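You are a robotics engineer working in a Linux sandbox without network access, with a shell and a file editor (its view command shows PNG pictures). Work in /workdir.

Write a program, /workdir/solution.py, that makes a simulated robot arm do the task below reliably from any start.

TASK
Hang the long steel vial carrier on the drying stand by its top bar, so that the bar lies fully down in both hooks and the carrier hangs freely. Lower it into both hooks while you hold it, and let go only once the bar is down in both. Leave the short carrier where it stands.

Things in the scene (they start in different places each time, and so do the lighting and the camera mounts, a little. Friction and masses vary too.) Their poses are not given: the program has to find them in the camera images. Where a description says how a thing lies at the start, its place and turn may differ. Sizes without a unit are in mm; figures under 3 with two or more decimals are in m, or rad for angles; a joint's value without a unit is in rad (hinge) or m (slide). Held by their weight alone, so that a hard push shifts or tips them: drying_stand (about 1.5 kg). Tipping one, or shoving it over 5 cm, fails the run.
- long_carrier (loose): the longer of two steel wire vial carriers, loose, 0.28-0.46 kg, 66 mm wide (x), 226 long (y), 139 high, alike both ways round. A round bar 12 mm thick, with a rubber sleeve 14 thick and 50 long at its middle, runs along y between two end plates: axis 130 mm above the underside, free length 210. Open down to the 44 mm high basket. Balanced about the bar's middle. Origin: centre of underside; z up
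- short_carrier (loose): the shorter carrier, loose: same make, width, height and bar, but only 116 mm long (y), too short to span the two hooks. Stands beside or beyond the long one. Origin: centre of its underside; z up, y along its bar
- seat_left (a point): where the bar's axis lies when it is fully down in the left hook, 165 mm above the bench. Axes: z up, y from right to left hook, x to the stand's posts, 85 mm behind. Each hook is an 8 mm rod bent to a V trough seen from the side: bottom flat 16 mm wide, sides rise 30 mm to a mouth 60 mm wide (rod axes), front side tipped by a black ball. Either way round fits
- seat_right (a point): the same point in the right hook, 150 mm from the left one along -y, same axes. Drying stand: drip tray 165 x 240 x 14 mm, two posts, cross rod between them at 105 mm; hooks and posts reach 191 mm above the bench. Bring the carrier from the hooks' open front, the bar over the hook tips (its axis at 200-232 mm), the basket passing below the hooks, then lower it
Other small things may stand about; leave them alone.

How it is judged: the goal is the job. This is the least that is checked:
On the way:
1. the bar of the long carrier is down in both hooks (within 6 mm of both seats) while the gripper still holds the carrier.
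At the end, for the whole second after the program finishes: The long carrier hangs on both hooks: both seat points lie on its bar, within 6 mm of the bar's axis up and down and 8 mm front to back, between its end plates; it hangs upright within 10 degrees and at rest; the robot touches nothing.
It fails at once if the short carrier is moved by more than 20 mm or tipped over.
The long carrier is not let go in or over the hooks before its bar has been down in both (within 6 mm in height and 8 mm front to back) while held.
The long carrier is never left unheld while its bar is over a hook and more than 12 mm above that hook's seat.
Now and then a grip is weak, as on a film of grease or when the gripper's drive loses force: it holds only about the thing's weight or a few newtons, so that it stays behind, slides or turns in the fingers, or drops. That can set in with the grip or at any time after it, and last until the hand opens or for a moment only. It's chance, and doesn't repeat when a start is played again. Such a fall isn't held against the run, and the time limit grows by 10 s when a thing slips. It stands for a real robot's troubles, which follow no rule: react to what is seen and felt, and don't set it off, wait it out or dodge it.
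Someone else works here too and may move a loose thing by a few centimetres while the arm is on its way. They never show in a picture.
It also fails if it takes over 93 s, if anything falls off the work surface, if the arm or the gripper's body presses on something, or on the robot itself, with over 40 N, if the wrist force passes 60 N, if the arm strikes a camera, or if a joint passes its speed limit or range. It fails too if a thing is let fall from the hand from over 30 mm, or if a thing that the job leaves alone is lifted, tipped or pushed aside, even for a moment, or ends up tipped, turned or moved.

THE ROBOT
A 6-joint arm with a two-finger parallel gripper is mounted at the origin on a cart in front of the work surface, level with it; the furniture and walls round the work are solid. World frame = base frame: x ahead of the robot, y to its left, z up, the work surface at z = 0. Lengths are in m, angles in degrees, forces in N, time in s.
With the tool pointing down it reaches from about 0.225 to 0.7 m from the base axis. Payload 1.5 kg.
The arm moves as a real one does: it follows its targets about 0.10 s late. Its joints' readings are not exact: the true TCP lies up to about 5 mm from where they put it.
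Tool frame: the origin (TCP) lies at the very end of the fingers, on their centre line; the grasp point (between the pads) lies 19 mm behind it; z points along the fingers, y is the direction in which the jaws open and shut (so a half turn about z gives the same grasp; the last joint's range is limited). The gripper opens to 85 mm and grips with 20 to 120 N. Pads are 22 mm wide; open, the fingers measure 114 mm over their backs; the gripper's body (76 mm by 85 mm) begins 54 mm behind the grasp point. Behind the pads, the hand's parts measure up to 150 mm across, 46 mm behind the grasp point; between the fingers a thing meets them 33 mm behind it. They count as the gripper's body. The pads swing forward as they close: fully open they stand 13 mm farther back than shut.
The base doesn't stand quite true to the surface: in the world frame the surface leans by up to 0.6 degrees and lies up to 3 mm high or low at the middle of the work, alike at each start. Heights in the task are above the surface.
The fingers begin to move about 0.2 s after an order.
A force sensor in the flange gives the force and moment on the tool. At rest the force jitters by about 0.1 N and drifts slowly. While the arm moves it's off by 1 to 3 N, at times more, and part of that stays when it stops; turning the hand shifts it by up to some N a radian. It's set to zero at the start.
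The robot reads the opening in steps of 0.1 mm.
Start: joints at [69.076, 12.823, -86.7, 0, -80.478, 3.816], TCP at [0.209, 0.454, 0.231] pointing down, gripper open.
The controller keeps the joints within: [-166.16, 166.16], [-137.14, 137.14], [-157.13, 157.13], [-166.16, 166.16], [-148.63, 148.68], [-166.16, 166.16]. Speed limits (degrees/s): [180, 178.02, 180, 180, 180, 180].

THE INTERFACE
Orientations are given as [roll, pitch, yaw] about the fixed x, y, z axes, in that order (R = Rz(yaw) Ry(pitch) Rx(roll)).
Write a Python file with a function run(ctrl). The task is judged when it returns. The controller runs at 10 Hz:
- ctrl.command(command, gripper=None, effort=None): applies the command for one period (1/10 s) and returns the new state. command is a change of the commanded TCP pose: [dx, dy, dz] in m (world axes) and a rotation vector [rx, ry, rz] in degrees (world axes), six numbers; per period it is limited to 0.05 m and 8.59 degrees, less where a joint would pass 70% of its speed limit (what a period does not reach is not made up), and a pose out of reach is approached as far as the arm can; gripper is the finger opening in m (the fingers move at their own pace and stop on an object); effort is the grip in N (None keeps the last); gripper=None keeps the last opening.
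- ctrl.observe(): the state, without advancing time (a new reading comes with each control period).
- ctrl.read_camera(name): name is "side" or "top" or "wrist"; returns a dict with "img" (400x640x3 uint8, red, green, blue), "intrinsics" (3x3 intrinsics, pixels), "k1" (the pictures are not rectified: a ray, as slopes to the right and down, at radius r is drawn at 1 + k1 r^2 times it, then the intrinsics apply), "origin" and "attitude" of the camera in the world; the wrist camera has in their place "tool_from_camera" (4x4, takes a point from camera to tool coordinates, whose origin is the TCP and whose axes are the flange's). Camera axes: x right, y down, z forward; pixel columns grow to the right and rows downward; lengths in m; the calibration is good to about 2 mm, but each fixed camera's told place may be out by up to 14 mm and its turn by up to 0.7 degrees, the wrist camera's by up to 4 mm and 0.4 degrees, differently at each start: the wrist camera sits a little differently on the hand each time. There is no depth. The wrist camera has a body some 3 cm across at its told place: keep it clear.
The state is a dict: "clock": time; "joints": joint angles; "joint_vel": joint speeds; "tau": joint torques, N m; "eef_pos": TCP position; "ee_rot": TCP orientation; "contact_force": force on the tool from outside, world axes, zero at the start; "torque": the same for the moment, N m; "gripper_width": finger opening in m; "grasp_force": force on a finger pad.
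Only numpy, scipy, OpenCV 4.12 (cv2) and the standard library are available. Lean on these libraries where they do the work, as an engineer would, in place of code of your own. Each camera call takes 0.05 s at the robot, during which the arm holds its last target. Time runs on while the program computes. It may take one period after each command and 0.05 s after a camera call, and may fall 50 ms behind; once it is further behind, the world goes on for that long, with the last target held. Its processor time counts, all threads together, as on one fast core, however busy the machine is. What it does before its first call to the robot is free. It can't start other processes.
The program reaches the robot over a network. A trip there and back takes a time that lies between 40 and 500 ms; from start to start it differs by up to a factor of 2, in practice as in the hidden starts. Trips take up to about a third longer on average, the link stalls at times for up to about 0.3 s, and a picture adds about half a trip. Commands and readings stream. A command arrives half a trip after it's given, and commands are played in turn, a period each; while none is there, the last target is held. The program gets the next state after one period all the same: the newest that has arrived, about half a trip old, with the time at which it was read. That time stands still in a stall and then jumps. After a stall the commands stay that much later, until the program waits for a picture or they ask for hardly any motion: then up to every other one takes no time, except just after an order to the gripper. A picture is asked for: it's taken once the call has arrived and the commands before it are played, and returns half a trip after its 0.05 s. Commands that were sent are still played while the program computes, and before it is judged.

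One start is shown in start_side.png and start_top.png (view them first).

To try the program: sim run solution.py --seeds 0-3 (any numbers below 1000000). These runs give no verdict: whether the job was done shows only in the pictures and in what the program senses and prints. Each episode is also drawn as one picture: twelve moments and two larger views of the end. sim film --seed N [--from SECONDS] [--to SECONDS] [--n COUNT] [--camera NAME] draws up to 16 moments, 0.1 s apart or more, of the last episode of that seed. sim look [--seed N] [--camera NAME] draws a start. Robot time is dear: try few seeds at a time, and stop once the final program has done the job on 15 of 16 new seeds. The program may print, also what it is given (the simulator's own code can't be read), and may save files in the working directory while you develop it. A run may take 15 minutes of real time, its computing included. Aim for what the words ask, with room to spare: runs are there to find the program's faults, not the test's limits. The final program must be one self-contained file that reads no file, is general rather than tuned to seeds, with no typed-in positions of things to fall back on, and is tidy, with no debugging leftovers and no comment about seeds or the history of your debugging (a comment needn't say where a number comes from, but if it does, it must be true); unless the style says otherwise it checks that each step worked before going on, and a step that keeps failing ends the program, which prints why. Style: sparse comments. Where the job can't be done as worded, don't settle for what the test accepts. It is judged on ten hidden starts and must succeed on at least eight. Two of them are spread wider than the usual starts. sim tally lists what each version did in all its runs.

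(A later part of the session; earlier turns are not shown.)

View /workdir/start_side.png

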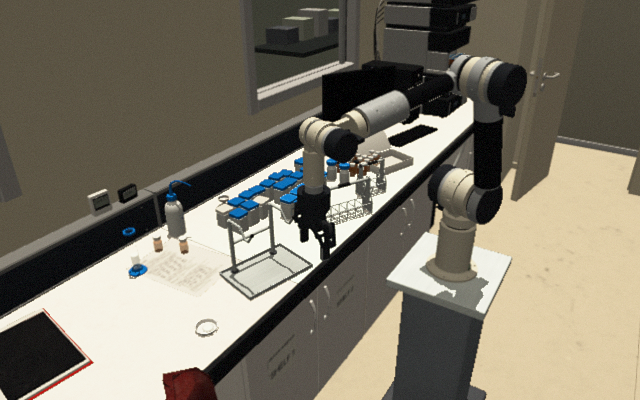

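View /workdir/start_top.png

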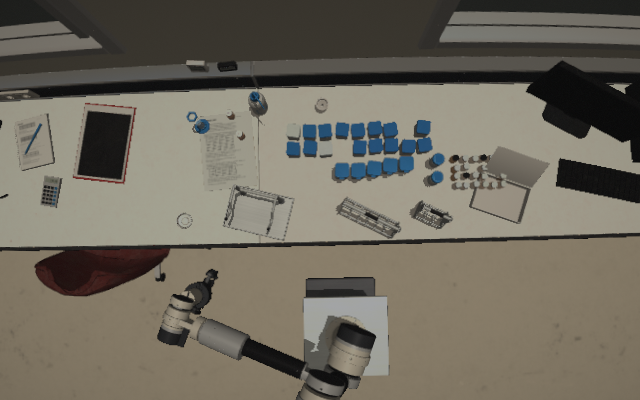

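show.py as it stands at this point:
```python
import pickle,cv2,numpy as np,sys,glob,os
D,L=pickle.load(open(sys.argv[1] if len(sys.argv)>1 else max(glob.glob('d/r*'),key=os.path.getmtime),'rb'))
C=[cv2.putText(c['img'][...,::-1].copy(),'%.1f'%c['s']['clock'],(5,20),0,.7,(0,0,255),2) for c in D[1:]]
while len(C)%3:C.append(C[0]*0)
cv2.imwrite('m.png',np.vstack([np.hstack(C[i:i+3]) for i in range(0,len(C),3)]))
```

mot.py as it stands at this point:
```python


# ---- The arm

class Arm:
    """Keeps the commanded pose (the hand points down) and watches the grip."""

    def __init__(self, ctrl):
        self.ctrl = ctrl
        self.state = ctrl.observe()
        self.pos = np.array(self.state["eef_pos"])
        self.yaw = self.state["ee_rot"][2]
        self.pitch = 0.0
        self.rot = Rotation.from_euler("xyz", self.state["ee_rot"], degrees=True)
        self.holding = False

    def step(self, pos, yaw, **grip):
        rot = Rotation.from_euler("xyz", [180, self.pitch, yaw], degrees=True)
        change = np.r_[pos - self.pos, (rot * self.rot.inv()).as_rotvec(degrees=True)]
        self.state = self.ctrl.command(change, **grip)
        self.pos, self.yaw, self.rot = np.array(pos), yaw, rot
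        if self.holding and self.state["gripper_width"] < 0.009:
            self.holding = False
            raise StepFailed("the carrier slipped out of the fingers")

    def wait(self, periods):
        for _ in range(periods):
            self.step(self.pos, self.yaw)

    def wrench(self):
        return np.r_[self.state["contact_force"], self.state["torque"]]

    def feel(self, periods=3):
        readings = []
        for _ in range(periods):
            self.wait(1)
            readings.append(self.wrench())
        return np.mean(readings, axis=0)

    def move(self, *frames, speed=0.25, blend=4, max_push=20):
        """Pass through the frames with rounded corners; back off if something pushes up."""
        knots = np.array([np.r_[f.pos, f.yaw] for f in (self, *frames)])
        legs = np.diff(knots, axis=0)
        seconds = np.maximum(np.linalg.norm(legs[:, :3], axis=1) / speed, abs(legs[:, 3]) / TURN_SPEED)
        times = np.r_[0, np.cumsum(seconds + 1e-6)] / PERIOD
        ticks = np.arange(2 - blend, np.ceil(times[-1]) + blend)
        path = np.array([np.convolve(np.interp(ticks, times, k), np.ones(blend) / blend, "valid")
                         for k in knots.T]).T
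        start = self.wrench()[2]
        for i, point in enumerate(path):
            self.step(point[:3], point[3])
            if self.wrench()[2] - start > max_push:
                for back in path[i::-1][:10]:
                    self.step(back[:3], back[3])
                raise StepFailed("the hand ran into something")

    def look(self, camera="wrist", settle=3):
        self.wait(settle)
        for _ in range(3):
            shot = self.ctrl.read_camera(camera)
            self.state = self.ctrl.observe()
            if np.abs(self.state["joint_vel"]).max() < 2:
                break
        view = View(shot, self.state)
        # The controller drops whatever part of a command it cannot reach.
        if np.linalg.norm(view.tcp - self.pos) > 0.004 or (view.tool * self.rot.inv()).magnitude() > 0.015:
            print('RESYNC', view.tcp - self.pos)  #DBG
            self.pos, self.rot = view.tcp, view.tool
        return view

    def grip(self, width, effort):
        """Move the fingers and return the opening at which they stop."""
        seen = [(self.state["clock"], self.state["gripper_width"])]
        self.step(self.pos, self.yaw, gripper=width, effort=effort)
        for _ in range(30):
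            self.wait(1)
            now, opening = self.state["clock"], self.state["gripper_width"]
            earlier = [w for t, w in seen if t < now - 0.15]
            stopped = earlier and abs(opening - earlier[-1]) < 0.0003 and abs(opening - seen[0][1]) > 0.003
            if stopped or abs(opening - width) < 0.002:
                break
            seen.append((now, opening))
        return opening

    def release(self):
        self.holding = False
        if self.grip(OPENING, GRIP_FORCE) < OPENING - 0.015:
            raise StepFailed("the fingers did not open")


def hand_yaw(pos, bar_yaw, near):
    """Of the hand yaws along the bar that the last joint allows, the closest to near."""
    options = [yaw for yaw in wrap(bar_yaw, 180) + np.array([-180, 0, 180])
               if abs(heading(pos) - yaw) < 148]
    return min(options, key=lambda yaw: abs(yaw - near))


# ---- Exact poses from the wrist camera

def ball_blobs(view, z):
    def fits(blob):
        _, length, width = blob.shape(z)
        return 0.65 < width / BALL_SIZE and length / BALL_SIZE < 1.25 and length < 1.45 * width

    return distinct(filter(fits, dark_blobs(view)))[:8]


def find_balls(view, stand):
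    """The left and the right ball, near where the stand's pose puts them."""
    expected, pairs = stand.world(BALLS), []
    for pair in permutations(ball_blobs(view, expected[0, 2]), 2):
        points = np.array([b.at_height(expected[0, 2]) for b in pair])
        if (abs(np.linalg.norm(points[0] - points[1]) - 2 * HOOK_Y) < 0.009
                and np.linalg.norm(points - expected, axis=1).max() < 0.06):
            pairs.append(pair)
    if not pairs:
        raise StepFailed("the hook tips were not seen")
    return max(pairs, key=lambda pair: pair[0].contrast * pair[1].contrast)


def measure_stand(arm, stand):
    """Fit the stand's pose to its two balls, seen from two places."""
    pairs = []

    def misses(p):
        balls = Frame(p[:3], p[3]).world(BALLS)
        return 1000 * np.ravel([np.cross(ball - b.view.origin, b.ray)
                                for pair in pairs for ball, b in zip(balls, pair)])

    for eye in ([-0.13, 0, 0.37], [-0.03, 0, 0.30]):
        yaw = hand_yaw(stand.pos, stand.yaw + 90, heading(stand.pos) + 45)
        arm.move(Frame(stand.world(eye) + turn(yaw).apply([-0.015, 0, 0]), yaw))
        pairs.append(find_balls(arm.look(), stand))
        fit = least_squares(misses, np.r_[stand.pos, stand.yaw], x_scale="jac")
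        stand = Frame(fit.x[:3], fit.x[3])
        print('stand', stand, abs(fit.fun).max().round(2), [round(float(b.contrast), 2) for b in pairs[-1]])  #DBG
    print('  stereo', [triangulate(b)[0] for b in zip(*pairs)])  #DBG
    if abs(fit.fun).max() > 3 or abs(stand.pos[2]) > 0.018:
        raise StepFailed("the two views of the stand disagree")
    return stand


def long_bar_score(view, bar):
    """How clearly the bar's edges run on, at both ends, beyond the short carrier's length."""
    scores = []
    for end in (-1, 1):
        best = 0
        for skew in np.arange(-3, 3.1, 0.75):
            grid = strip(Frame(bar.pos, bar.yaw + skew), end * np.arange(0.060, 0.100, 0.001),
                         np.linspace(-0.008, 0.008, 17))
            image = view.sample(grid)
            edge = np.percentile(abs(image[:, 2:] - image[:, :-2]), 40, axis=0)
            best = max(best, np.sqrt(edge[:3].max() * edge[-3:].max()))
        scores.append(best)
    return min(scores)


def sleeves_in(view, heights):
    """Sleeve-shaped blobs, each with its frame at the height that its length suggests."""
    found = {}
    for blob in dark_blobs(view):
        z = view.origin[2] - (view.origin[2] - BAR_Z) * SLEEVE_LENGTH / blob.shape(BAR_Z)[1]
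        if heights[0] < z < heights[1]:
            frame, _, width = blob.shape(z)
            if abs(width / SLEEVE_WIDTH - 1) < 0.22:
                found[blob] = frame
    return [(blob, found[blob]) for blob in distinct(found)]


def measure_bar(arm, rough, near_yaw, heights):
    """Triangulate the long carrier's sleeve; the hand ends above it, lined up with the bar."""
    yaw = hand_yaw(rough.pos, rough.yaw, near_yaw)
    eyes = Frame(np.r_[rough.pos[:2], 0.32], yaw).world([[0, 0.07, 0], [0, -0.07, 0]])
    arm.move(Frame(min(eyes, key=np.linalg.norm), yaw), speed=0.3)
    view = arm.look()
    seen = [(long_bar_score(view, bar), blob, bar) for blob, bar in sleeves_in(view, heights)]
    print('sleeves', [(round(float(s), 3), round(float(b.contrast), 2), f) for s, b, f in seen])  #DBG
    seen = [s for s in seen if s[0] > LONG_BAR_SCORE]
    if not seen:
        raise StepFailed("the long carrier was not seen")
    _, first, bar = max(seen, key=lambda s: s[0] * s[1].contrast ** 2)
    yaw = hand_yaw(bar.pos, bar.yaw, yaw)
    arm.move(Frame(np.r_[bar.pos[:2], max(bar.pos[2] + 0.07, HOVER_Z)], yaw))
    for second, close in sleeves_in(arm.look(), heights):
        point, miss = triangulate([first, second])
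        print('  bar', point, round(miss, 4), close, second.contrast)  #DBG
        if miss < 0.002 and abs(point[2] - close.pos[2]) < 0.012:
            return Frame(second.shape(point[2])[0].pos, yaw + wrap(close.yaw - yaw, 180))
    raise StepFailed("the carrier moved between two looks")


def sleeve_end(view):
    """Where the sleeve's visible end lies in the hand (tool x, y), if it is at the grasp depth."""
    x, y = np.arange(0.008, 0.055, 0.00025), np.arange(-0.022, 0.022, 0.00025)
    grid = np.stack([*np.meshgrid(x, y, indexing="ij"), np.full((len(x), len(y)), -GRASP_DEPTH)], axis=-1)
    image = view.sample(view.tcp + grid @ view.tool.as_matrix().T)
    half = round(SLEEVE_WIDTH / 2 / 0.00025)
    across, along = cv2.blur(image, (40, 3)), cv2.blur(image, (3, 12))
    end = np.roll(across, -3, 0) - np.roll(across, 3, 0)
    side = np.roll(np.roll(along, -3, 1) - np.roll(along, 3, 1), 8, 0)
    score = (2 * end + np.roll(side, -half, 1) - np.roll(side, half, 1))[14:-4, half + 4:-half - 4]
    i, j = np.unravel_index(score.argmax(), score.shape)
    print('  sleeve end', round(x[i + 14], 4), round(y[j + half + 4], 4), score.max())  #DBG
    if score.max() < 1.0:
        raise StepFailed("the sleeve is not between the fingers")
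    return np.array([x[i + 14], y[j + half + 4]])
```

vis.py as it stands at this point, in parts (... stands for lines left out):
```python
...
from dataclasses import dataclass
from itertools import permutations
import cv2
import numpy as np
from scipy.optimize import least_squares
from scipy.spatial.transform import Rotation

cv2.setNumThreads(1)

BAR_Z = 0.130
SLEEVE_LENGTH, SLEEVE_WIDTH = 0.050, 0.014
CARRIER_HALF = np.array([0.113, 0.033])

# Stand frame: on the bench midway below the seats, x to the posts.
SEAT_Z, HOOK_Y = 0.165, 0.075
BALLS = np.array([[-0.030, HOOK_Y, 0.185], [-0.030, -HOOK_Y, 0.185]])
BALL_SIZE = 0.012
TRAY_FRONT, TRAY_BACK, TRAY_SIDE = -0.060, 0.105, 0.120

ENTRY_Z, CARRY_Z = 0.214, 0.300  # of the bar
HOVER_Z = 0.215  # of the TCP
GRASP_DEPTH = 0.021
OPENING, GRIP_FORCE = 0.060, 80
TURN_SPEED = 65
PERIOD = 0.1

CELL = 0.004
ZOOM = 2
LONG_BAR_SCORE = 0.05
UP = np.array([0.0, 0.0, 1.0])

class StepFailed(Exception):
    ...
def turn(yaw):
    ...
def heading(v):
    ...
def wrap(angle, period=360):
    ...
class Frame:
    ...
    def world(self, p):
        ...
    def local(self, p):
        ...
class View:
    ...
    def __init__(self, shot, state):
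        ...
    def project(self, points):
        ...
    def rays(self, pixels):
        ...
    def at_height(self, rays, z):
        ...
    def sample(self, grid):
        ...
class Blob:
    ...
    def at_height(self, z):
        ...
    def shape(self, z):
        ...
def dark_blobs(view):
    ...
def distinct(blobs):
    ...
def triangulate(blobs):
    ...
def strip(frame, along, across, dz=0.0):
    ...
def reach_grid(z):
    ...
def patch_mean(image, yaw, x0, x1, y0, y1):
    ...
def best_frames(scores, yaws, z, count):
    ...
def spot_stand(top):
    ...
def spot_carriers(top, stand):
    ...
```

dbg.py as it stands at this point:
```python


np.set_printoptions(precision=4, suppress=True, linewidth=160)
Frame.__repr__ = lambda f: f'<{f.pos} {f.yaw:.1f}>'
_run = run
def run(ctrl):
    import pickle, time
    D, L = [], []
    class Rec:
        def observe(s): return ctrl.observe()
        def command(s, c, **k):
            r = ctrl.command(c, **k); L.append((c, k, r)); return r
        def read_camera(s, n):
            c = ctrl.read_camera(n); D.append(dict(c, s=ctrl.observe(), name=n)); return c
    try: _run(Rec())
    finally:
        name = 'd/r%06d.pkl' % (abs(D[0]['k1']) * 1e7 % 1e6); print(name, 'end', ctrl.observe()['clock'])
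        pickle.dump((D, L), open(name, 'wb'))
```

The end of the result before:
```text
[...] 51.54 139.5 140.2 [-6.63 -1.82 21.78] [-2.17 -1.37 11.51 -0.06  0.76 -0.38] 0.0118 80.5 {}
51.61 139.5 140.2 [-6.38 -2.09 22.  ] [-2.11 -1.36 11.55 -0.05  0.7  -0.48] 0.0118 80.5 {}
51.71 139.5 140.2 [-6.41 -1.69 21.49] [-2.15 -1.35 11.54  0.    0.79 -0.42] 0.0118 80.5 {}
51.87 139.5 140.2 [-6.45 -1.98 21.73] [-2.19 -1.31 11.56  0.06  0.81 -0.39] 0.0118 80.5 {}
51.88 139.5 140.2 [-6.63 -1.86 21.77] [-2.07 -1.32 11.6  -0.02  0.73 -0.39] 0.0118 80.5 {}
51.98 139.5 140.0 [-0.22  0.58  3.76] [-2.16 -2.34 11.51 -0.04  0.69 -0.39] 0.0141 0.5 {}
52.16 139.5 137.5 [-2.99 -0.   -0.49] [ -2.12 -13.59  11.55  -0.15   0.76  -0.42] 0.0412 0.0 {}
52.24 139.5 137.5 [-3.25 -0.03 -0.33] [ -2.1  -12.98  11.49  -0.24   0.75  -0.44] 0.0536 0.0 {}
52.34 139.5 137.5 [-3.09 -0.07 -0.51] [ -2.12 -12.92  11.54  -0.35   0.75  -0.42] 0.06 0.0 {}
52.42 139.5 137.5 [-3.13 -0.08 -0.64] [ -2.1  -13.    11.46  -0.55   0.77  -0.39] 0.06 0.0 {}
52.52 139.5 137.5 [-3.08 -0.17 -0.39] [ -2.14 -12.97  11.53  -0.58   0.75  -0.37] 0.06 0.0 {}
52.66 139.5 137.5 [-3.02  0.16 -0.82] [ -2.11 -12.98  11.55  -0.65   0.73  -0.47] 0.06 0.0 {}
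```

```bash
cd /workdir; python3 - <<'E'
s=open('mot.py').read()
a=s.index('def measure_bar');b=s.index('def sleeve_end')
s=s[:a]+'''def measure_bar(arm, rough, near_yaw):
    """Triangulate the long carrier's sleeve; the hand ends above it, lined up with the bar."""
    yaw = hand_yaw(rough.pos, rough.yaw, near_yaw)
    eyes = Frame(np.r_[rough.pos[:2], 0.35], yaw).world([[-0.015, 0.08, 0], [-0.015, -0.08, 0]])
    arm.travel(Frame(min(eyes, key=np.linalg.norm), yaw))
    view = arm.look()
    seen = sorted(sleeves_in(view), key=lambda s: -s[0].contrast ** 2 * long_bar_score(view, s[1]))
    print('sleeves', [(round(float(long_bar_score(view, f)), 3), round(float(b.contrast), 2), f) for b, f in seen])  #DBG
    for first, bar in seen[:2]:
        yaw = hand_yaw(bar.pos, bar.yaw, yaw)
        arm.move(Frame(np.r_[bar.pos[:2], max(bar.pos[2] + 0.09, HOVER_Z)], yaw))
        for second, close in sleeves_in(arm.look()):
            point, miss = triangulate([first, second])
            print('  bar', point, round(miss, 4), close, second.contrast, long_bar_score(second.view, close))  #DBG
            if miss < 0.002 and abs(point[2] - close.pos[2]) < 0.015:
                close = second.shape(point[2])[0]
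                if long_bar_score(second.view, close) > LONG_BAR_SCORE:
                    return Frame(close.pos, hand_yaw(close.pos, close.yaw, yaw))
    raise StepFailed("the long carrier was not seen in the same place twice")


'''+s[b:]
s=s.replace('def sleeves_in(view, heights)','def sleeves_in(view)').replace('heights[0] < z < heights[1]','-0.02 < z < 0.23')
s=s.replace('* SLEEVE_LENGTH / blob','* SLEEVE_SEEN / blob').replace('np.arange(0.060, 0.100','np.arange(0.064, 0.100')
s=s.replace('arm.move(Frame(stand.world(eye)','arm.travel(Frame(stand.world(eye)')
s=s.replace('''    def look(self''','''    def travel(self, frame):
        """Move the empty hand, first rising clear of everything on the bench."""
        self.move(Frame(np.r_[self.pos[:2], max(self.pos[2], TRAVEL_Z)], self.yaw), frame, speed=0.3)

    def look(self''')
open('mot.py','w').write(s)
s=open('vis.py').read()
s=s.replace('0.214, 0.300','0.220, 0.300').replace('HOVER_Z = 0.215','HOVER_Z, TRAVEL_Z = 0.225, 0.280').replace('CARRIER_HALF =','SLEEVE_SEEN = 0.0515  # its outline is a little longer than the sleeve\nCARRIER_HALF =').replace('TURN_SPEED =','SENSOR_TO_BAR = 0.175\nTURN_SPEED =')
open('vis.py','w').write(s)
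E
cat > job.py <<'E'


# ---- The job

def in_hooks(bar, stand, tolerance):
    x, y, z = stand.local(bar.pos)
    skew = HOOK_Y * np.radians(wrap(bar.yaw - stand.yaw - 90, 180))
    return abs(x) + abs(skew) < tolerance and abs(y) < 0.03 and abs(z - SEAT_Z) < 0.012


def bar_below(view, z):
    """The sleeve under the hand, whose height is known."""
    for blob, frame in sleeves_in(view):
        if abs(frame.pos[2] - z) < 0.015 and np.linalg.norm((frame.pos - view.tcp)[:2]) < 0.05:
            return blob.shape(z)[0]
    raise StepFailed("the sleeve is not under the hand")


def pick_up(arm, bar):
    """Grip the sleeve and lift it a little. Returns the sleeve's place in the hand and the weight."""
    for _ in range(3):
        arm.move(Frame(bar.pos + 0.02 * UP, bar.yaw), speed=0.15)
        seen = bar_below(arm.look(), bar.pos[2])
        moved = np.linalg.norm(seen.pos - bar.pos)
        bar = Frame(seen.pos, bar.yaw + wrap(seen.yaw - bar.yaw, 180))
        print('  near', bar, moved)  #DBG
        if moved < 0.008:
            break
    grasp = Frame(bar.pos - GRASP_DEPTH * UP, bar.yaw)
    arm.move(grasp, speed=0.08, max_push=8)
    if abs(sleeve_end(arm.look()) - [SLEEVE_LENGTH / 2, 0]).max() > 0.006:
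        raise StepFailed("the sleeve is not centred between the fingers")
    empty = arm.feel()
    if not 0.009 < arm.grip(0, GRIP_FORCE) < 0.017:
        raise StepFailed("the fingers did not close on the sleeve")
    gripped = sleeve_end(arm.look(settle=0))
    arm.holding = True
    arm.move(Frame(grasp.pos + 0.015 * UP, grasp.yaw), speed=0.08)
    lifted = sleeve_end(arm.look())
    weight = (empty - arm.feel())[2]
    print('weight', weight, arm.state['grasp_force'], arm.state['gripper_width'], arm.state['clock'])  #DBG
    if weight < 1.5 or abs(lifted[0] - gripped[0]) > 0.0011 or arm.state["grasp_force"] < GRIP_FORCE / 2:
        arm.move(Frame(grasp.pos + min(sag(gripped, lifted), 0.015) * UP, grasp.yaw), speed=0.04)
        raise StepFailed("the grip is too weak to lift the carrier")
    return lifted, weight


def sag(before, after):
    """How far the bar has slid down the pads, from the shift of the sleeve's end in the picture."""
    return float(np.clip(3 * (after[0] - before[0]), 0, GRASP_DEPTH))


def route(start, goal, stand):
    """Bar frames from start to goal, with the smallest detour that keeps the basket off the hooks."""
    hooks = stand.world([[x, y, 0] for x in np.linspace(-0.036, 0.095, 8) for y in (-HOOK_Y, HOOK_Y)])

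    def gap(a, b):
        frames = (Frame(a.pos + t * (b.pos - a.pos), a.yaw + t * (b.yaw - a.yaw)) for t in np.linspace(0, 1, 16))
        return min((abs(f.local(hooks)[:, :2]) - CARRIER_HALF).max(axis=1).min() for f in frames)

    wanted = min(0.018, gap(start, start) - 0.002)
    side = np.sign(stand.local(start.pos)[1])
    for out in (0, 0.04, 0.08, 0.14):
        for along in (0, 0.1, 0.16, 0.22, 0.28):
            via = Frame(goal.pos + turn(stand.yaw).apply([-out, side * along, 0]), goal.yaw)
            if gap(start, via) > wanted:
                print('route', out, along, start, goal)  #DBG
                return [start, via, goal]
    raise StepFailed("there is no clear way to the front of the hooks")


def carry(arm, stand, hang_yaw):
    """Bring the bar in over the hook tips from the front."""
    def hand(frame):
        return Frame(frame.pos - GRASP_DEPTH * UP, frame.yaw)

    x, y, z = stand.local(arm.pos)
    if FRONT_X < x < 0 and abs(y) < HOOK_Y + CARRIER_HALF[0] + 0.01:
        arm.move(Frame(stand.world([FRONT_X, y, z]), arm.yaw), speed=0.08)
    # Stopping a little past the middle leaves more room on the side where the carriers stand.
    front = stand.world([FRONT_X, -0.012 * np.sign(y), 0])
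    raised = Frame(np.r_[arm.pos[:2], front[2] + CARRY_Z], arm.yaw)
    arm.move(*map(hand, route(raised, Frame(front + CARRY_Z * UP, hang_yaw), stand)), speed=0.22)
    arm.move(hand(Frame(front + ENTRY_Z * UP, hang_yaw)), hand(Frame(stand.world([0, 0, ENTRY_Z]), hang_yaw)),
             speed=0.12, max_push=8)


def hook_loads(wrench, stand):
    """Upward and backward forces of the (left, right) hooks on the bar."""
    force, moment = turn(-stand.yaw).apply(wrench.reshape(2, 3))
    moment += np.cross(SENSOR_TO_BAR * UP, force)
    share = np.array([1, -1]) / (2 * HOOK_Y)
    return force[2] / 2 + moment[0] * share, force[0] / 2 - moment[2] * share


def seat(arm, stand, hang_yaw, held, weight):
    """Lower the bar until the flat bottoms of both hooks carry it."""
    def hand(height):
        offset = turn(hang_yaw).apply([0, held[1], -GRASP_DEPTH])
        return Frame(stand.world([0, 0, SEAT_Z + height]) + offset, hang_yaw)

    arm.move(hand(0.028), speed=0.08, max_push=8)
    view = arm.look()
    balls = stand.world(BALLS)
    shifts = [b.at_height(ball[2]) - ball for b in ball_blobs(view, balls[0, 2]) for ball in balls]
    shift = min(shifts, key=np.linalg.norm, default=UP)
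    if np.linalg.norm(shift) < 0.012:
        stand = Frame(stand.pos + shift, stand.yaw)
    slid = sag(held, sleeve_end(view))
    print('shift', shift, 'slid', slid, arm.state['clock'])  #DBG
    free = arm.feel()
    arm.move(hand(0.005 + slid), speed=0.04)
    arm.wait(6)
    lower = arm.feel()
    if (lower - free)[2] < 1.5:
        free = lower

    bottom = hand(0).pos[2]
    for _ in range(8):
        while (arm.wrench() - free)[2] < weight + 1 and arm.pos[2] > bottom - 0.010:
            arm.step(arm.pos - CREEP * PERIOD * UP, arm.yaw)
        arm.wait(6)
        up, back = hook_loads(arm.feel() - free, stand)
        height = arm.state["eef_pos"][2] - bottom
        print('  seat', up, back, round(height, 4), round(arm.pos[2] - bottom, 4), arm.pitch, arm.state['clock'])  #DBG
        if up.sum() < 0.7 * weight:
            continue
        on_slope = abs(back).sum() > 0.5 * up.sum() + 0.5
        level = up.min() > 0.15 * up.sum()
        if level and not on_slope:
            if height < 0.004 or height < 0.005 + sag(held, sleeve_end(View.take(arm.ctrl))):
                return
            raise StepFailed("the bar rests on something above the seats")
        nudge = turn(stand.yaw).apply([0.002 * np.sign(back.sum()) * on_slope, 0, 0])
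        if not level:
            arm.pitch -= 0.8 * np.sign((up[0] - up[1]) * wrap(hang_yaw - stand.yaw))
        arm.step(arm.pos + nudge, arm.yaw)
        arm.wait(8)
    raise StepFailed("the bar did not come down in both hooks")


def check_hanging(arm, stand):
    arm.pitch = 0.0
    arm.move(Frame(arm.pos + 0.11 * UP, arm.yaw), speed=0.15)
    bar = bar_below(arm.look(), stand.pos[2] + SEAT_Z)
    print('final', stand.local(bar.pos), wrap(bar.yaw - stand.yaw - 90, 180))  #DBG
    if not in_hooks(bar, stand, 0.008):
        raise StepFailed("the carrier does not hang in both hooks")


def find_stand(arm, guesses):
    for guess in guesses:
        try:
            return measure_stand(arm, guess)
        except StepFailed as why:
            print(f"Looking for the stand: {why}.")
    raise StepFailed("the drying stand was not found")


def run(ctrl):
    arm = Arm(ctrl)
    top = arm.look("top", settle=0)
    arm.step(arm.pos, arm.yaw, gripper=OPENING)
    stand = find_stand(arm, spot_stand(top))
    hang_yaw = arm.yaw
    guesses = spot_carriers(top, stand)
    for attempt in range(3):
        try:
            bar = measure_bar(arm, guesses.pop(0), hang_yaw)
            guesses.insert(0, bar)
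            held, weight = pick_up(arm, bar)
            if not in_hooks(bar, stand, 0.015):
                carry(arm, stand, hang_yaw)
            seat(arm, stand, hang_yaw, held, weight)
            arm.release()
            check_hanging(arm, stand)
            arm.look(); arm.look(settle=1)
            return print('DONE')
        except StepFailed as why:
            print('FAIL', why, arm.state['clock'])
            arm.release()
E
sed -i 's/View.take(arm.ctrl)/arm.look(settle=0)/' job.py
cat vis.py mot.py job.py dbg.py > p3.py; sim run p3.py --seeds 33-36
```

```text
seed 33: stopped at 18.11 s: the program stopped with an error, or used up its computing time (18.11 s, 1.73 s of it while the program computed)
  peaks (forces smoothed over 0.04 s; joint_speed as a share of its limit): {'wrist_N': 3.84, 'joint_speed': 0.34}
  printed:
    Traceback (most recent call last):
      File "/workdir/p3.py", line 638, in run
        try: _run(Rec())
             ~~~~^^^^^^^
      File "/workdir/p3.py", line 615, in run
        carry(arm, stand, hang_yaw)
        ~~~~~^^^^^^^^^^^^^^^^^^^^^^
      File "/workdir/p3.py", line 520, in carry
        if FRONT_X < x < 0 and abs(y) < HOOK_Y + CARRIER_HALF[0] + 0.01:
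           ^^^^^^^
    NameError: name 'FRONT_X' is not defined
    stand <[ 0.5053  0.2818 -0.0054] 0.9> 0.0 [0.9, 0.86]
    stand <[ 0.5054  0.282  -0.0048] 0.9> 0.58 [0.89, 0.86]
      stereo [array([0.4745, 0.3568, 0.1783]), array([0.4768, 0.2058, 0.1788])]
    sleeves [(0.35, 0.67, <[ 0.5186 -0.3009  0.1183] 165.5>), (0.004, 0.8, <[ 0.4551 -0.0265  0.123 ] 69.0>)]
      bar [ 0.5198 -0.3001  0.1248] 0.0004 <[ 0.5193 -0.3002  0.1277] 164.8> 0.8253799 0.49411312
      near <[ 0.5165 -0.3003  0.1248] -15.1> 0.002083742420696863
      sleeve end 0.0253 0.002 7.014041
      sleeve end 0.0255 -0.0002 7.0222464
      sleeve end 0.0255 -0.0002 6.7967277
    weight 3.4836131108535837 77.79252290725708 0.011959999999999998 17.925
    d/r017527.pkl end 17.925
seed 34: stopped at 18.51 s: the program stopped with an error, or used up its computing time (18.51 s, 1.52 s of it while the program computed)
  peaks (forces smoothed over 0.04 s; joint_speed as a share of its limit): {'wrist_N': 6.15, 'joint_speed': 0.3}
  printed:
    Traceback (most recent call last):
      File "/workdir/p3.py", line 638, in run
        try: _run(Rec())
             ~~~~^^^^^^^
      File "/workdir/p3.py", line 615, in run
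        carry(arm, stand, hang_yaw)
        ~~~~~^^^^^^^^^^^^^^^^^^^^^^
      File "/workdir/p3.py", line 520, in carry
        if FRONT_X < x < 0 and abs(y) < HOOK_Y + CARRIER_HALF[0] + 0.01:
           ^^^^^^^
    NameError: name 'FRONT_X' is not defined
    stand <[ 0.5348  0.3136 -0.0037] -3.0> 0.0 [0.92, 1.06]
    stand <[ 0.5349  0.3135 -0.0032] -3.0> 0.45 [1.0, 0.96]
      stereo [array([0.5091, 0.3902, 0.1801]), array([0.501 , 0.2401, 0.182 ])]
    sleeves [(0.332, 0.69, <[ 0.46   -0.0809  0.1229] 63.7>)]
      bar [ 0.4597 -0.0801  0.1285] 0.0007 <[ 0.4595 -0.0815  0.1288] 63.2> 0.7558 0.4851531
      near <[ 0.458  -0.0827  0.1285] 63.1> 0.0017958983546449878
      sleeve end 0.025 0.0003 6.3914127
      sleeve end 0.0248 -0.002 6.399154
      sleeve end 0.0248 -0.002 6.40483
    weight 3.098494133800532 77.85172462463379 0.011751999999999999 18.325
    d/r017527.pkl end 18.325
seed 35: stopped at 17.06 s: the program stopped with an error, or used up its computing time (17.06 s, 1.58 s of it while the program computed)
  peaks (forces smoothed over 0.04 s; joint_speed as a share of its limit): {'wrist_N': 8.89, 'joint_speed': 0.33}
  printed:
    Traceback (most recent call last):
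      File "/workdir/p3.py", line 638, in run
        try: _run(Rec())
             ~~~~^^^^^^^
      File "/workdir/p3.py", line 615, in run
        carry(arm, stand, hang_yaw)
        ~~~~~^^^^^^^^^^^^^^^^^^^^^^
      File "/workdir/p3.py", line 520, in carry
        if FRONT_X < x < 0 and abs(y) < HOOK_Y + CARRIER_HALF[0] + 0.01:
           ^^^^^^^
    NameError: name 'FRONT_X' is not defined
    stand <[ 0.4732  0.3266 -0.0082] -4.3> 0.0 [0.82, 0.99]
    stand <[ 0.4733  0.3266 -0.0073] -4.4> 0.61 [0.89, 0.82]
      stereo [array([0.4496, 0.4041, 0.1747]), array([0.4377, 0.2536, 0.177 ])]
    sleeves [(0.18, 0.72, <[ 0.476  -0.0702  0.1203] 57.4>)]
      bar [ 0.4757 -0.0694  0.1258] 0.0009 <[ 0.4751 -0.0712  0.1249] 56.7> 0.7171831 0.30661333
      near <[ 0.4751 -0.072   0.1258] 56.9> 0.0009460334546700099
      sleeve end 0.025 0.0003 6.3606577
      sleeve end 0.0248 0.0005 6.3331676
      sleeve end 0.0248 0.0005 6.4095097
    weight 4.115418685845744 77.81545042991638 0.011855999999999998 16.925
    d/r017527.pkl end 16.925
seed 36: ran (20.54 s, 1.65 s of it while the program computed)
  peaks (forces smoothed over 0.04 s; joint_speed as a share of its limit): {'wrist_N': 1.69, 'joint_speed': 0.67}
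  printed:
    stand <[ 0.4624  0.3379 -0.0057] 10.9> 0.0 [0.94, 0.99]
    stand <[ 0.4625  0.3378 -0.0054] 11.0> 0.19 [0.94, 0.97]
      stereo [array([0.4188, 0.4058, 0.1793]), array([0.4474, 0.2583, 0.1792])]
    sleeves [(0.082, 0.56, <[ 0.486  -0.0051  0.1215] 101.3>)]
      bar [ 0.4841 -0.0165  0.1341] 0.0004 <[ 0.4827 -0.0126  0.122 ] 102.4> 0.6078416 0.0018394063
      bar [ 0.4605 -0.0198  0.1903] 0.0393 <[0.4209 0.0356 0.1572] 112.8> 0.2217853 0.004178902
    FAIL the long carrier was not seen in the same place twice 12.25
    RESYNC [-0.0097  0.0095 -0.0092]
    sleeves []
    FAIL the long carrier was not seen in the same place twice 16.9083
    RESYNC [-0.0157  0.0128 -0.0082]
    sleeves []
    FAIL the long carrier was not seen in the same place twice 18.6583
    d/r017527.pkl end 18.825
seed 33 drawn, picture: /workdir/pics/film_7_33.png
seed 34 drawn, picture: /workdir/pics/film_7_34.png
seed 35 drawn, picture: /workdir/pics/film_7_35.png
seed 36 drawn, picture: /workdir/pics/film_7_36.png
4 run
```

```bash
cd /workdir; sed -i "s/abs(D\[0\]\['k1'\])/abs(D[0]['origin'][0])/" dbg.py; cp d/r017527.pkl d/s36.pkl; python3 show.py d/s36.pkl; python3 -c "
from p3 import *
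import pickle
D,L=pickle.load(open('d/s36.pkl','rb'));v=View(D[0],D[0]['s']);S=spot_stand(v);Q=spot_carriers(v,S[0]);print(S,Q,v.K,v.origin)
for d in D:print(d['s']['eef_pos'],d['s']['joints'])
im=D[0]['img'][...,::-1].copy()
for f,col,l in zip(Q,[(0,255,0),(0,0,255),(255,0,255)],[.1,.05,.02]): cv2.polylines(im,[v.project(f.world([[-l,0,0],[l,0,0]])).round().astype(int)],0,col)
cv2.imwrite('m2.png',cv2.resize(np.vstack([im[110:280,170:490],cv2.imread('tops/36.png')[110:280,170:490]]),None,fx=4,fy=4))"
```

View /workdir/m.png

View /workdir/m2.png

```text
[<[0.534 0.296 0.   ] -4.0>, <[ 0.65  -0.176  0.   ] -4.0>, <[0.71  0.008 0.   ] 4.0>] [<[ 0.458 -0.1    0.13 ] 60.0>, <[ 0.586 -0.408  0.13 ] 162.0>, <[ 0.47  -0.324  0.13 ] 96.0>] [[462.3722   0.     320.0833]
 [  0.     462.3722 207.6656]
 [  0.       0.       1.    ]] [0.3778 0.0773 1.7356]
[0.2091 0.4539 0.2307] [ 69.0762  12.8545 -86.7388   0.0066 -80.477    3.8148]
[0.4031 0.2906 0.3707] [ 39.6215  12.1918 -68.5829   0.0072 -99.1526 -46.4355]
[0.5043 0.3003 0.2958] [ 34.0007  26.8854 -59.9006   0.057  -93.2833 -53.0142]
[ 0.3814 -0.0726  0.3511] [ -5.9062  -5.9739 -90.2377   0.0561 -95.6034 -65.9228]
[ 0.4592 -0.0804  0.2244] [ -5.9064   7.7915 -93.4248   0.1031 -78.9168 -69.6311]
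[ 0.4594 -0.0812  0.1489] [  -5.998    11.1474 -100.1915    0.1033  -68.6468  -69.2471]
[ 0.4583 -0.0826  0.1082] [  -6.1461   13.7105 -103.1438    0.0535  -63.1043  -69.238 ]
[ 0.4581 -0.0826  0.1079] [  -6.1477   13.7043 -103.1925    0.0463  -63.0584  -69.2374]
[ 0.4579 -0.0825  0.1226] [  -6.1459   12.6691 -102.243     0.0541  -65.1033  -69.2379]
```

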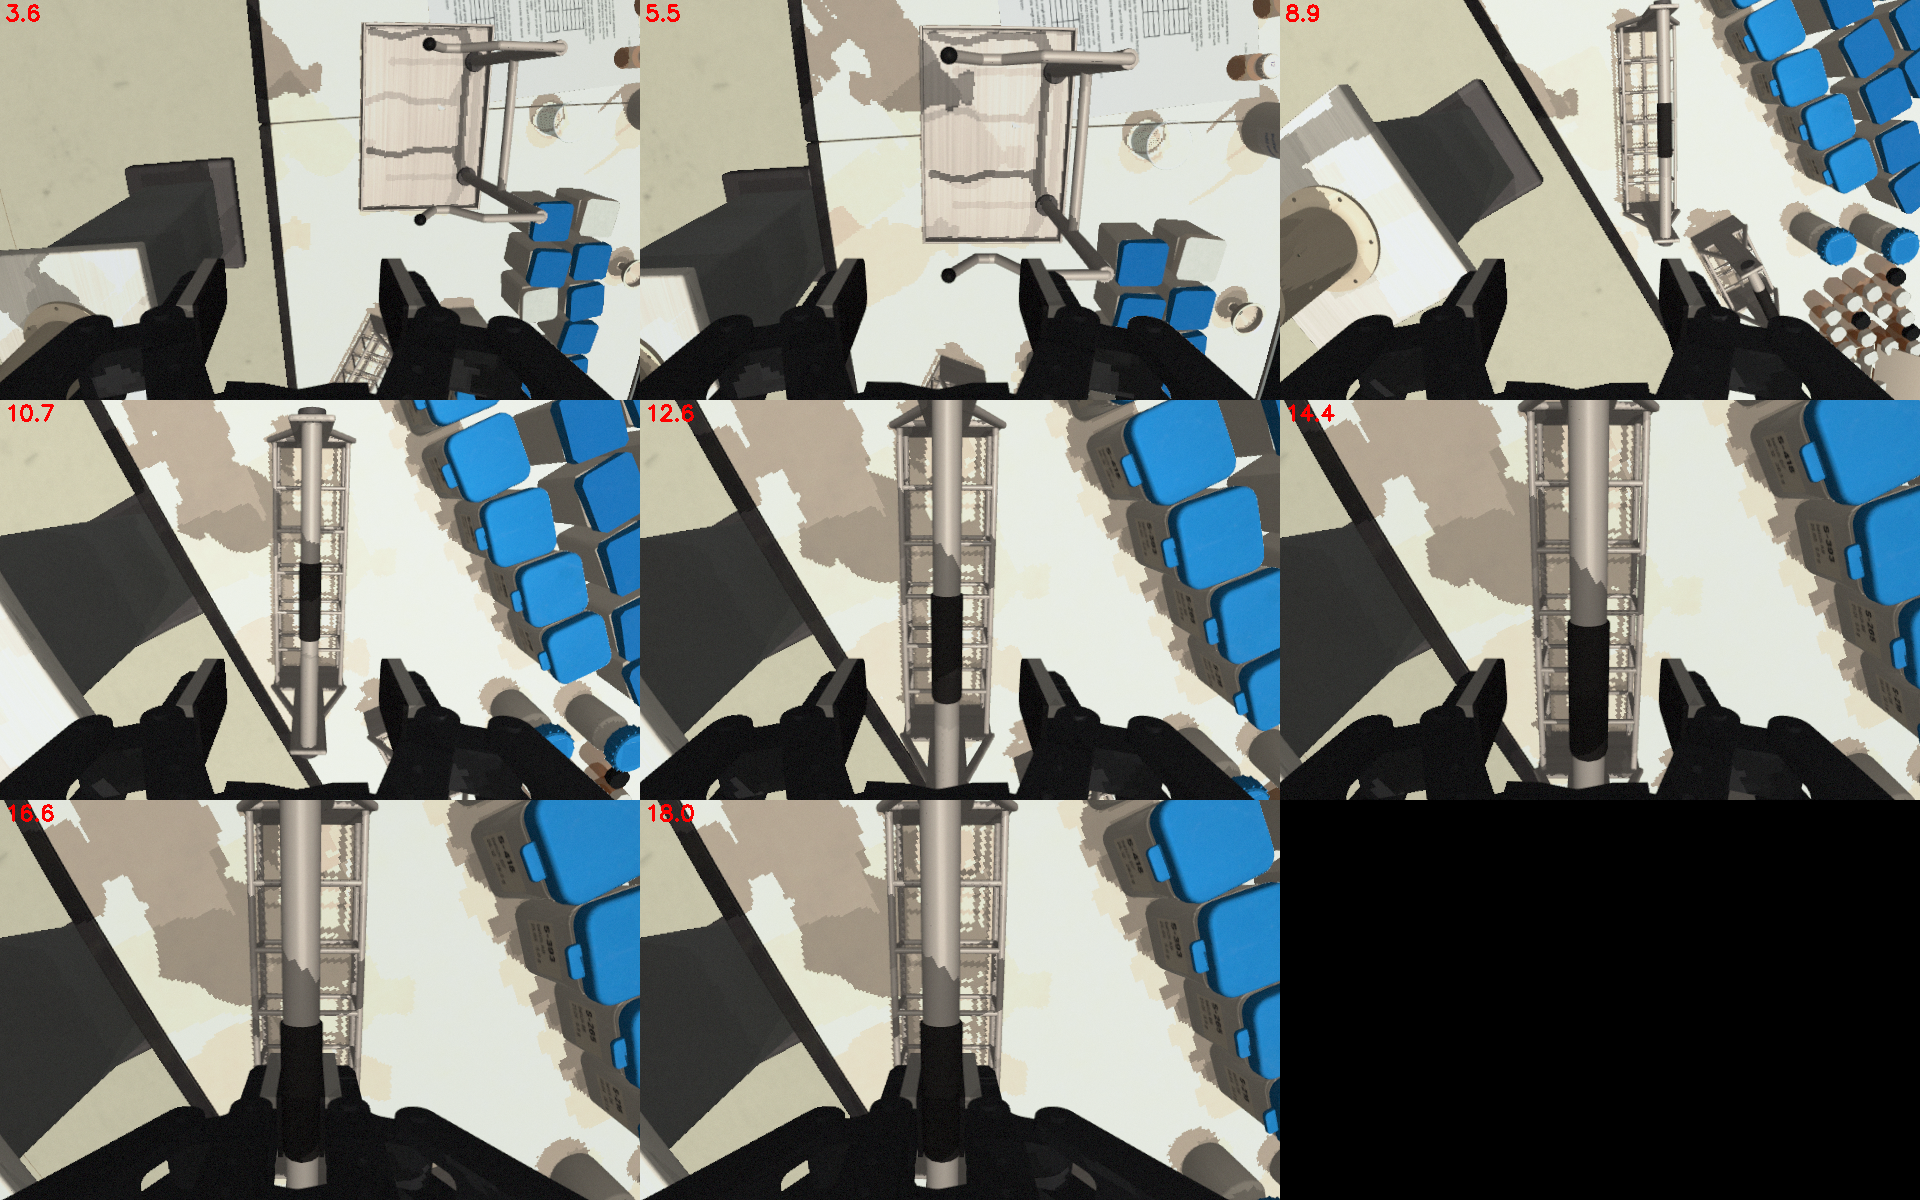

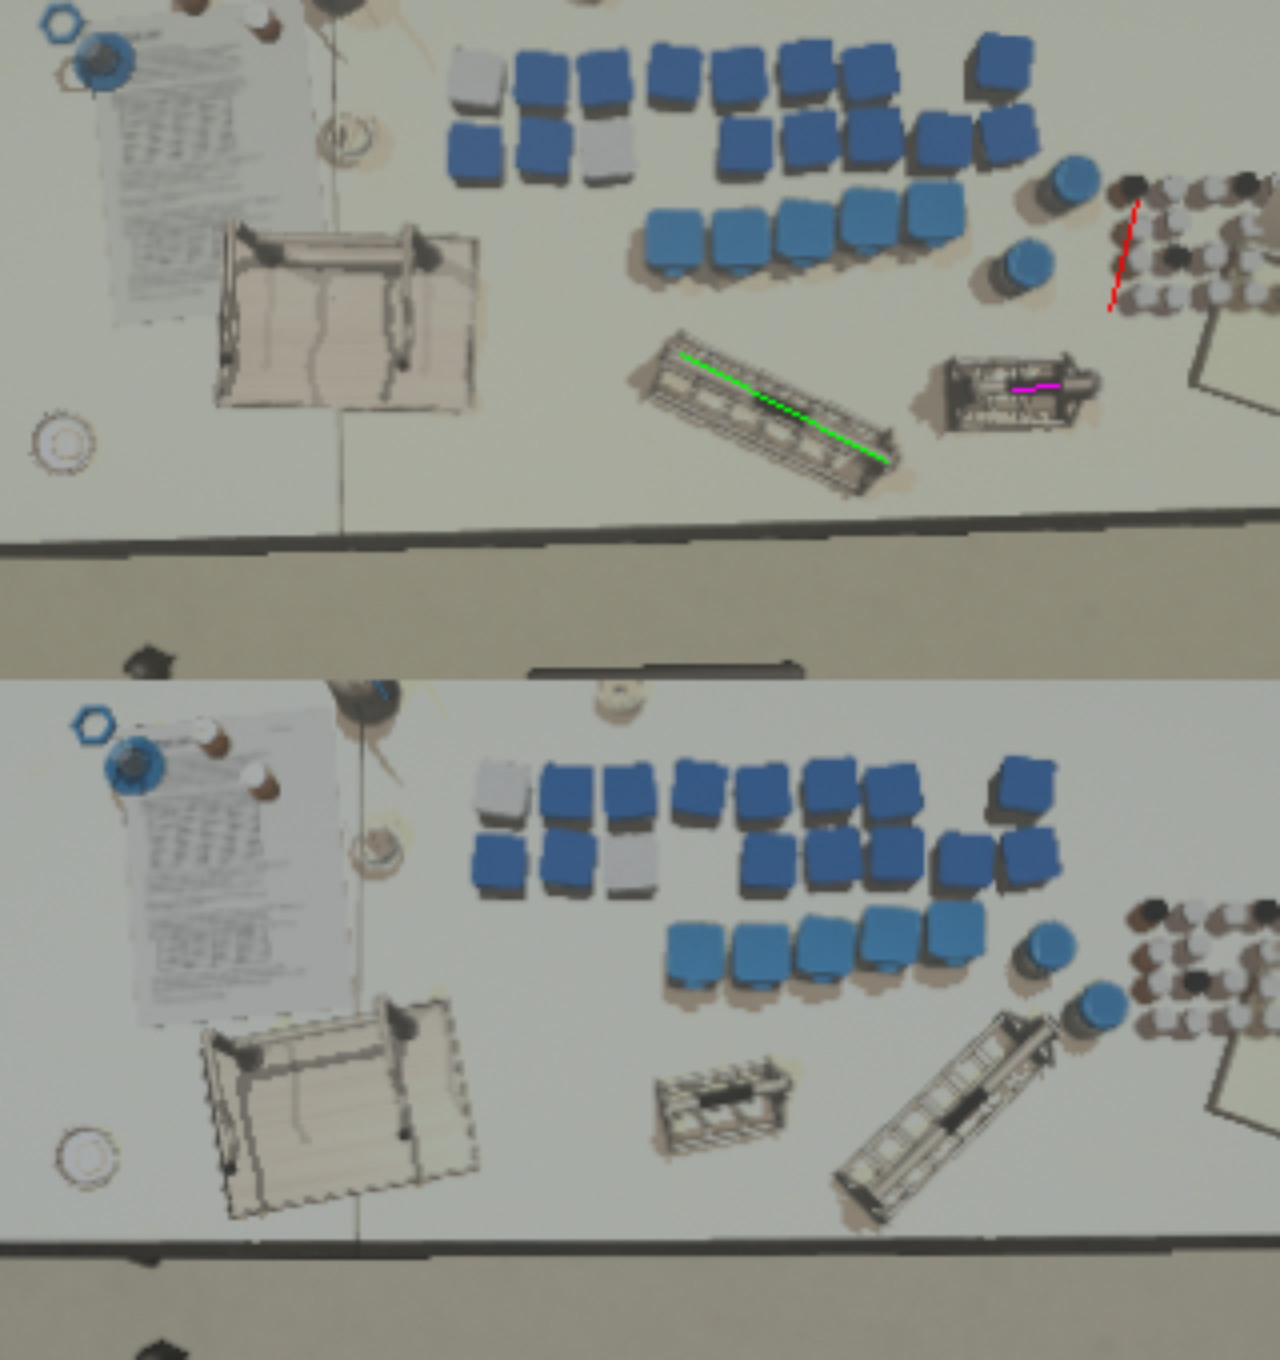

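```bash
cd /workdir; f=$(sim film --seed 36 --camera wrist --from 7 --to 19 --n 16 | grep -o '/workdir[^ ]*png'); cp $f m.png
```

View /workdir/m.png

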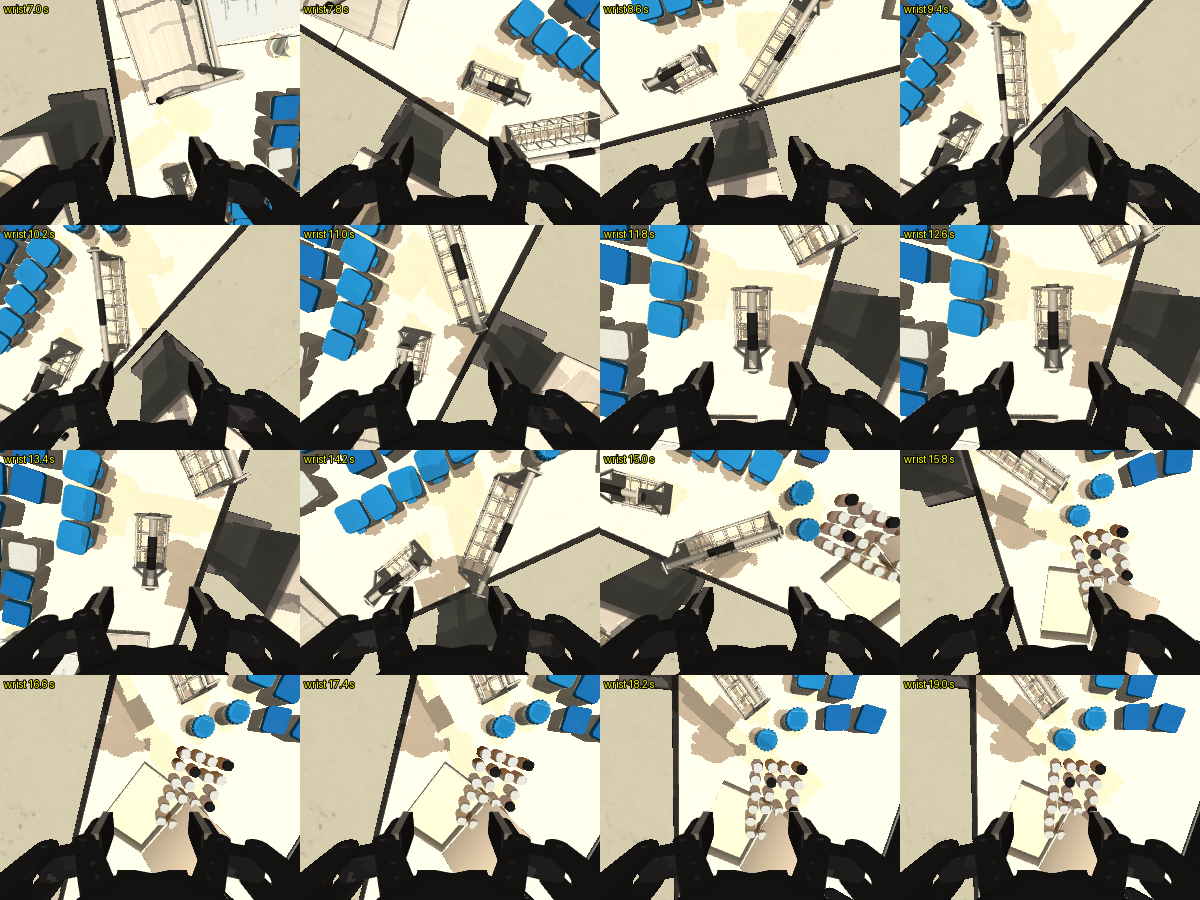

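```bash
cd /workdir; python3 - <<'E'
s=open('vis.py').read()
s=s.replace('GRASP_DEPTH =','FRONT_X = -0.090  # where the basket clears the hook tips\nGRASP_DEPTH =',1).replace('PERIOD = 0.1','CREEP = 0.002\nPERIOD = 0.1\nATTEMPTS, LAST_START = 6, 80')
open('vis.py','w').write(s)
s=open('job.py').read()
s=s[:s.index('def run(ctrl)')]
s+='''def put_back(arm, path, weight):
    """Retrace the carrying path and set the carrier down where it was picked up."""
    arm.pitch = 0.0
    arm.move(*path[:0:-1], Frame(path[0].pos + 0.008 * UP, path[0].yaw), speed=0.15)
    arm.wait(8)
    arm.lower(arm.feel()[2] + weight, path[0].pos[2] - 0.020, 2 * CREEP)


def hang(arm, bar, stand, hang_yaw):
    held, weight = pick_up(arm, bar)
    arm.trail = [Frame(arm.pos, arm.yaw)]
    try:
        if not in_hooks(bar, stand, 0.015):
            carry(arm, stand, hang_yaw)
        seat(arm, stand, hang_yaw, held, weight)
    except StepFailed:
        if arm.holding:
            put_back(arm, list(arm.trail), weight)
        raise
    arm.release()
    check_hanging(arm, stand)


def do_job(arm):
    home = Frame(arm.pos + 0.08 * UP, arm.yaw)
    top = arm.look("top", settle=0)
    arm.step(arm.pos, arm.yaw, gripper=OPENING)
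    stand = find_stand(arm, spot_stand(top))
    hang_yaw = arm.yaw
    guesses = spot_carriers(top, stand)
    for _ in range(ATTEMPTS):
        bar = None
        try:
            bar = measure_bar(arm, guesses.pop(0), hang_yaw)
            return hang(arm, bar, stand, hang_yaw)
        except StepFailed as why:
            print(f"At {arm.state['clock']:.0f} s: {why}.")
            if arm.holding or arm.state["clock"] > LAST_START:
                raise
        if bar:
            here = Frame(np.array(arm.state["eef_pos"]), arm.state["ee_rot"][2])
            guesses = [here]
            arm.release()
            arm.pitch = 0.0
            if np.linalg.norm((here.pos - stand.pos)[:2]) < 0.27:
                stand = find_stand(arm, [stand, stand])
        elif not guesses:
            arm.travel(Frame(np.r_[0.35, 0.15, 0.35], home.yaw))
            arm.travel(home)
            guesses = spot_carriers(arm.look("top"), stand)
    raise StepFailed("too many attempts failed")


def run(ctrl):
    try:
        do_job(Arm(ctrl))
        print("The long carrier hangs in both hooks.")
    except StepFailed as why:
        print(f"Giving up: {why}.")
'''
s=s.replace('''        while (arm.wrench() - free)[2] < weight + 1 and arm.pos[2] > bottom - 0.010:
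            arm.step(arm.pos - CREEP * PERIOD * UP, arm.yaw)
        arm.wait(6)
''','''        arm.lower(free[2] + weight + 1, bottom - 0.010, CREEP)
''')
open('job.py','w').write(s)
s=open('mot.py').read()
s=s.replace('''    def travel(''','''    def lower(self, force, floor, speed):
        """Creep down until the vertical force reading or the floor height is reached."""
        while self.wrench()[2] < force and self.pos[2] > floor:
            self.step(self.pos - speed * PERIOD * UP, self.yaw)
        self.wait(6)

    def travel(''').replace('''        self.holding = False

    def step''','''        self.holding = False
        self.trail = []

    def step''').replace('''ran into something")
''','''ran into something")
        self.trail += frames
''')
open('mot.py','w').write(s)
E
cat > build.sh <<'E'
cat vis.py mot.py job.py | grep -v '#DBG' > solution.py
cat vis.py mot.py job.py dbg.py > p3.py
python3 - <<'F'
import solution,dis,builtins,types
def walk(c):
    for i in dis.get_instructions(c):
        if i.opname=='LOAD_GLOBAL' and not hasattr(solution,i.argval) and not hasattr(builtins,i.argval): raise SystemExit('UNDEFINED '+i.argval)
    for k in c.co_consts:
        if isinstance(k,types.CodeType): walk(k)
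walk(compile(open('solution.py').read(),'s','exec'))
F
E
sh build.sh && sim run p3.py --seeds 35-36
```

```text
seed 35: ran (55.77 s, 1.79 s of it while the program computed)
  peaks (forces smoothed over 0.04 s; joint_speed as a share of its limit): {'wrist_N': 32.97, 'joint_speed': 0.4}; upsets: ['drying_stand was moved 22 mm at 20.2 s']
  printed:
    stand <[ 0.4731  0.3266 -0.0082] -4.3> 0.0 [0.84, 0.94]
    stand <[ 0.4733  0.3267 -0.0073] -4.4> 0.64 [0.84, 0.87]
      stereo [array([0.4496, 0.4041, 0.1748]), array([0.4377, 0.2536, 0.1769])]
    sleeves [(0.184, 0.69, <[ 0.4763 -0.0708  0.1176] 57.5>)]
      bar [ 0.4756 -0.0693  0.1261] 0.0009 <[ 0.4748 -0.0713  0.1248] 56.8> 0.7121293 0.30883744
      near <[ 0.4752 -0.0719  0.1261] 56.9> 0.0009104759915166884
      sleeve end 0.025 0.0003 6.5231485
      sleeve end 0.0248 0.0003 6.4724836
      sleeve end 0.0248 0.0003 6.4320364
    weight 4.078289548717256 77.8196132183075 0.011751999999999999 17.15
    route 0 0.22 <[ 0.4752 -0.0719  0.2927] 56.9> <[0.3845 0.3455 0.2927] 85.7>
      sleeve end 0.0248 0.0005 5.735241
    shift [ 0.0142 -0.0354  0.    ] slid 0.0 23.6
      seat [7.1506 1.5864] [2.7499 0.6904] -0.0 -0.001 0.0 29.6167
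    At 33 s: the sleeve is not under the hand.
    stand <[ 0.4941  0.2988 -0.0083] 12.1> 0.0 [0.73, 0.85]
    stand <[ 0.4959  0.2981 -0.0098] 11.9> 1.44 [0.76, 0.83]
      stereo [array([0.4517, 0.3659, 0.1689]), array([0.4842, 0.2138, 0.1673])]
    sleeves [(0.249, 0.68, <[0.4908 0.2933 0.1118] 89.7>)]
      bar [0.4852 0.299  0.1352] 0.0005 <[0.4851 0.2956 0.1278] 92.4> 0.69526595 0.21603575
      near <[0.486  0.2955 0.1352] 92.1> 0.002240661374783037
      sleeve end 0.0218 0.001 3.9744802
      sleeve end 0.022 -0.0005 3.945021
      sleeve end 0.022 0.0 4.0979223
    weight 3.554538662637897 85.27072548866272 0.011959999999999998 46.8
    route 0.04 0 <[0.4079 0.279  0.2902] 92.1> <[0.4053 0.2912 0.2902] 85.7>
    At 54 s: the hand ran into something.
    Giving up: the hand ran into something.
    d/r794722.pkl end 54.1167
seed 36: ran (43.37 s, 2.92 s of it while the program computed)
  peaks (forces smoothed over 0.04 s; joint_speed as a share of its limit): {'wrist_N': 2.23, 'joint_speed': 0.72}
  printed:
    stand <[ 0.4624  0.3379 -0.0057] 10.9> 0.0 [0.94, 0.99]
    stand <[ 0.4625  0.3378 -0.0055] 11.0> 0.22 [0.93, 0.98]
      stereo [array([0.4188, 0.4058, 0.179 ]), array([0.4474, 0.2582, 0.1789])]
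    sleeves [(0.087, 0.57, <[ 0.4861 -0.005   0.1213] 101.2>)]
      bar [ 0.4842 -0.0164  0.1339] 0.0004 <[ 0.4828 -0.0122  0.1203] 102.3> 0.58415586 0.0016957988
      bar [ 0.4606 -0.0195  0.19  ] 0.0394 <[0.4213 0.0354 0.1578] 112.6> 0.21632147 0.0050441474
    At 12 s: the long carrier was not seen in the same place twice.
    RESYNC [-0.0097  0.0095 -0.009 ]
    sleeves []
    At 17 s: the long carrier was not seen in the same place twice.
    RESYNC [-0.0158  0.0128 -0.0081]
    sleeves []
    At 18 s: the long carrier was not seen in the same place twice.
    RESYNC [ 0.0047 -0.0078 -0.0004]
    sleeves [(0.074, 0.56, <[ 0.4866 -0.0049  0.1201] 101.4>)]
      bar [ 0.4847 -0.0158  0.1322] 0.0005 <[ 0.4833 -0.0124  0.1223] 102.5> 0.5904939 0.0018607609
      bar [ 0.461  -0.0199  0.1899] 0.0396 <[0.4225 0.0344 0.1599] 112.9> 0.22606577 0.0050581787
    At 30 s: the long carrier was not seen in the same place twice.
    RESYNC [-0.0092  0.0101 -0.0067]
    sleeves []
    At 35 s: the long carrier was not seen in the same place twice.
    RESYNC [-0.0158  0.0123 -0.0124]
    sleeves []
    At 36 s: the long carrier was not seen in the same place twice.
    RESYNC [ 0.2373 -0.0506  0.0249]
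    Giving up: too many attempts failed.
    d/r564054.pkl end 41.7917
seed 35 drawn, picture: /workdir/pics/film_9_35.png
seed 36 drawn, picture: /workdir/pics/film_9_36.png
2 run
```

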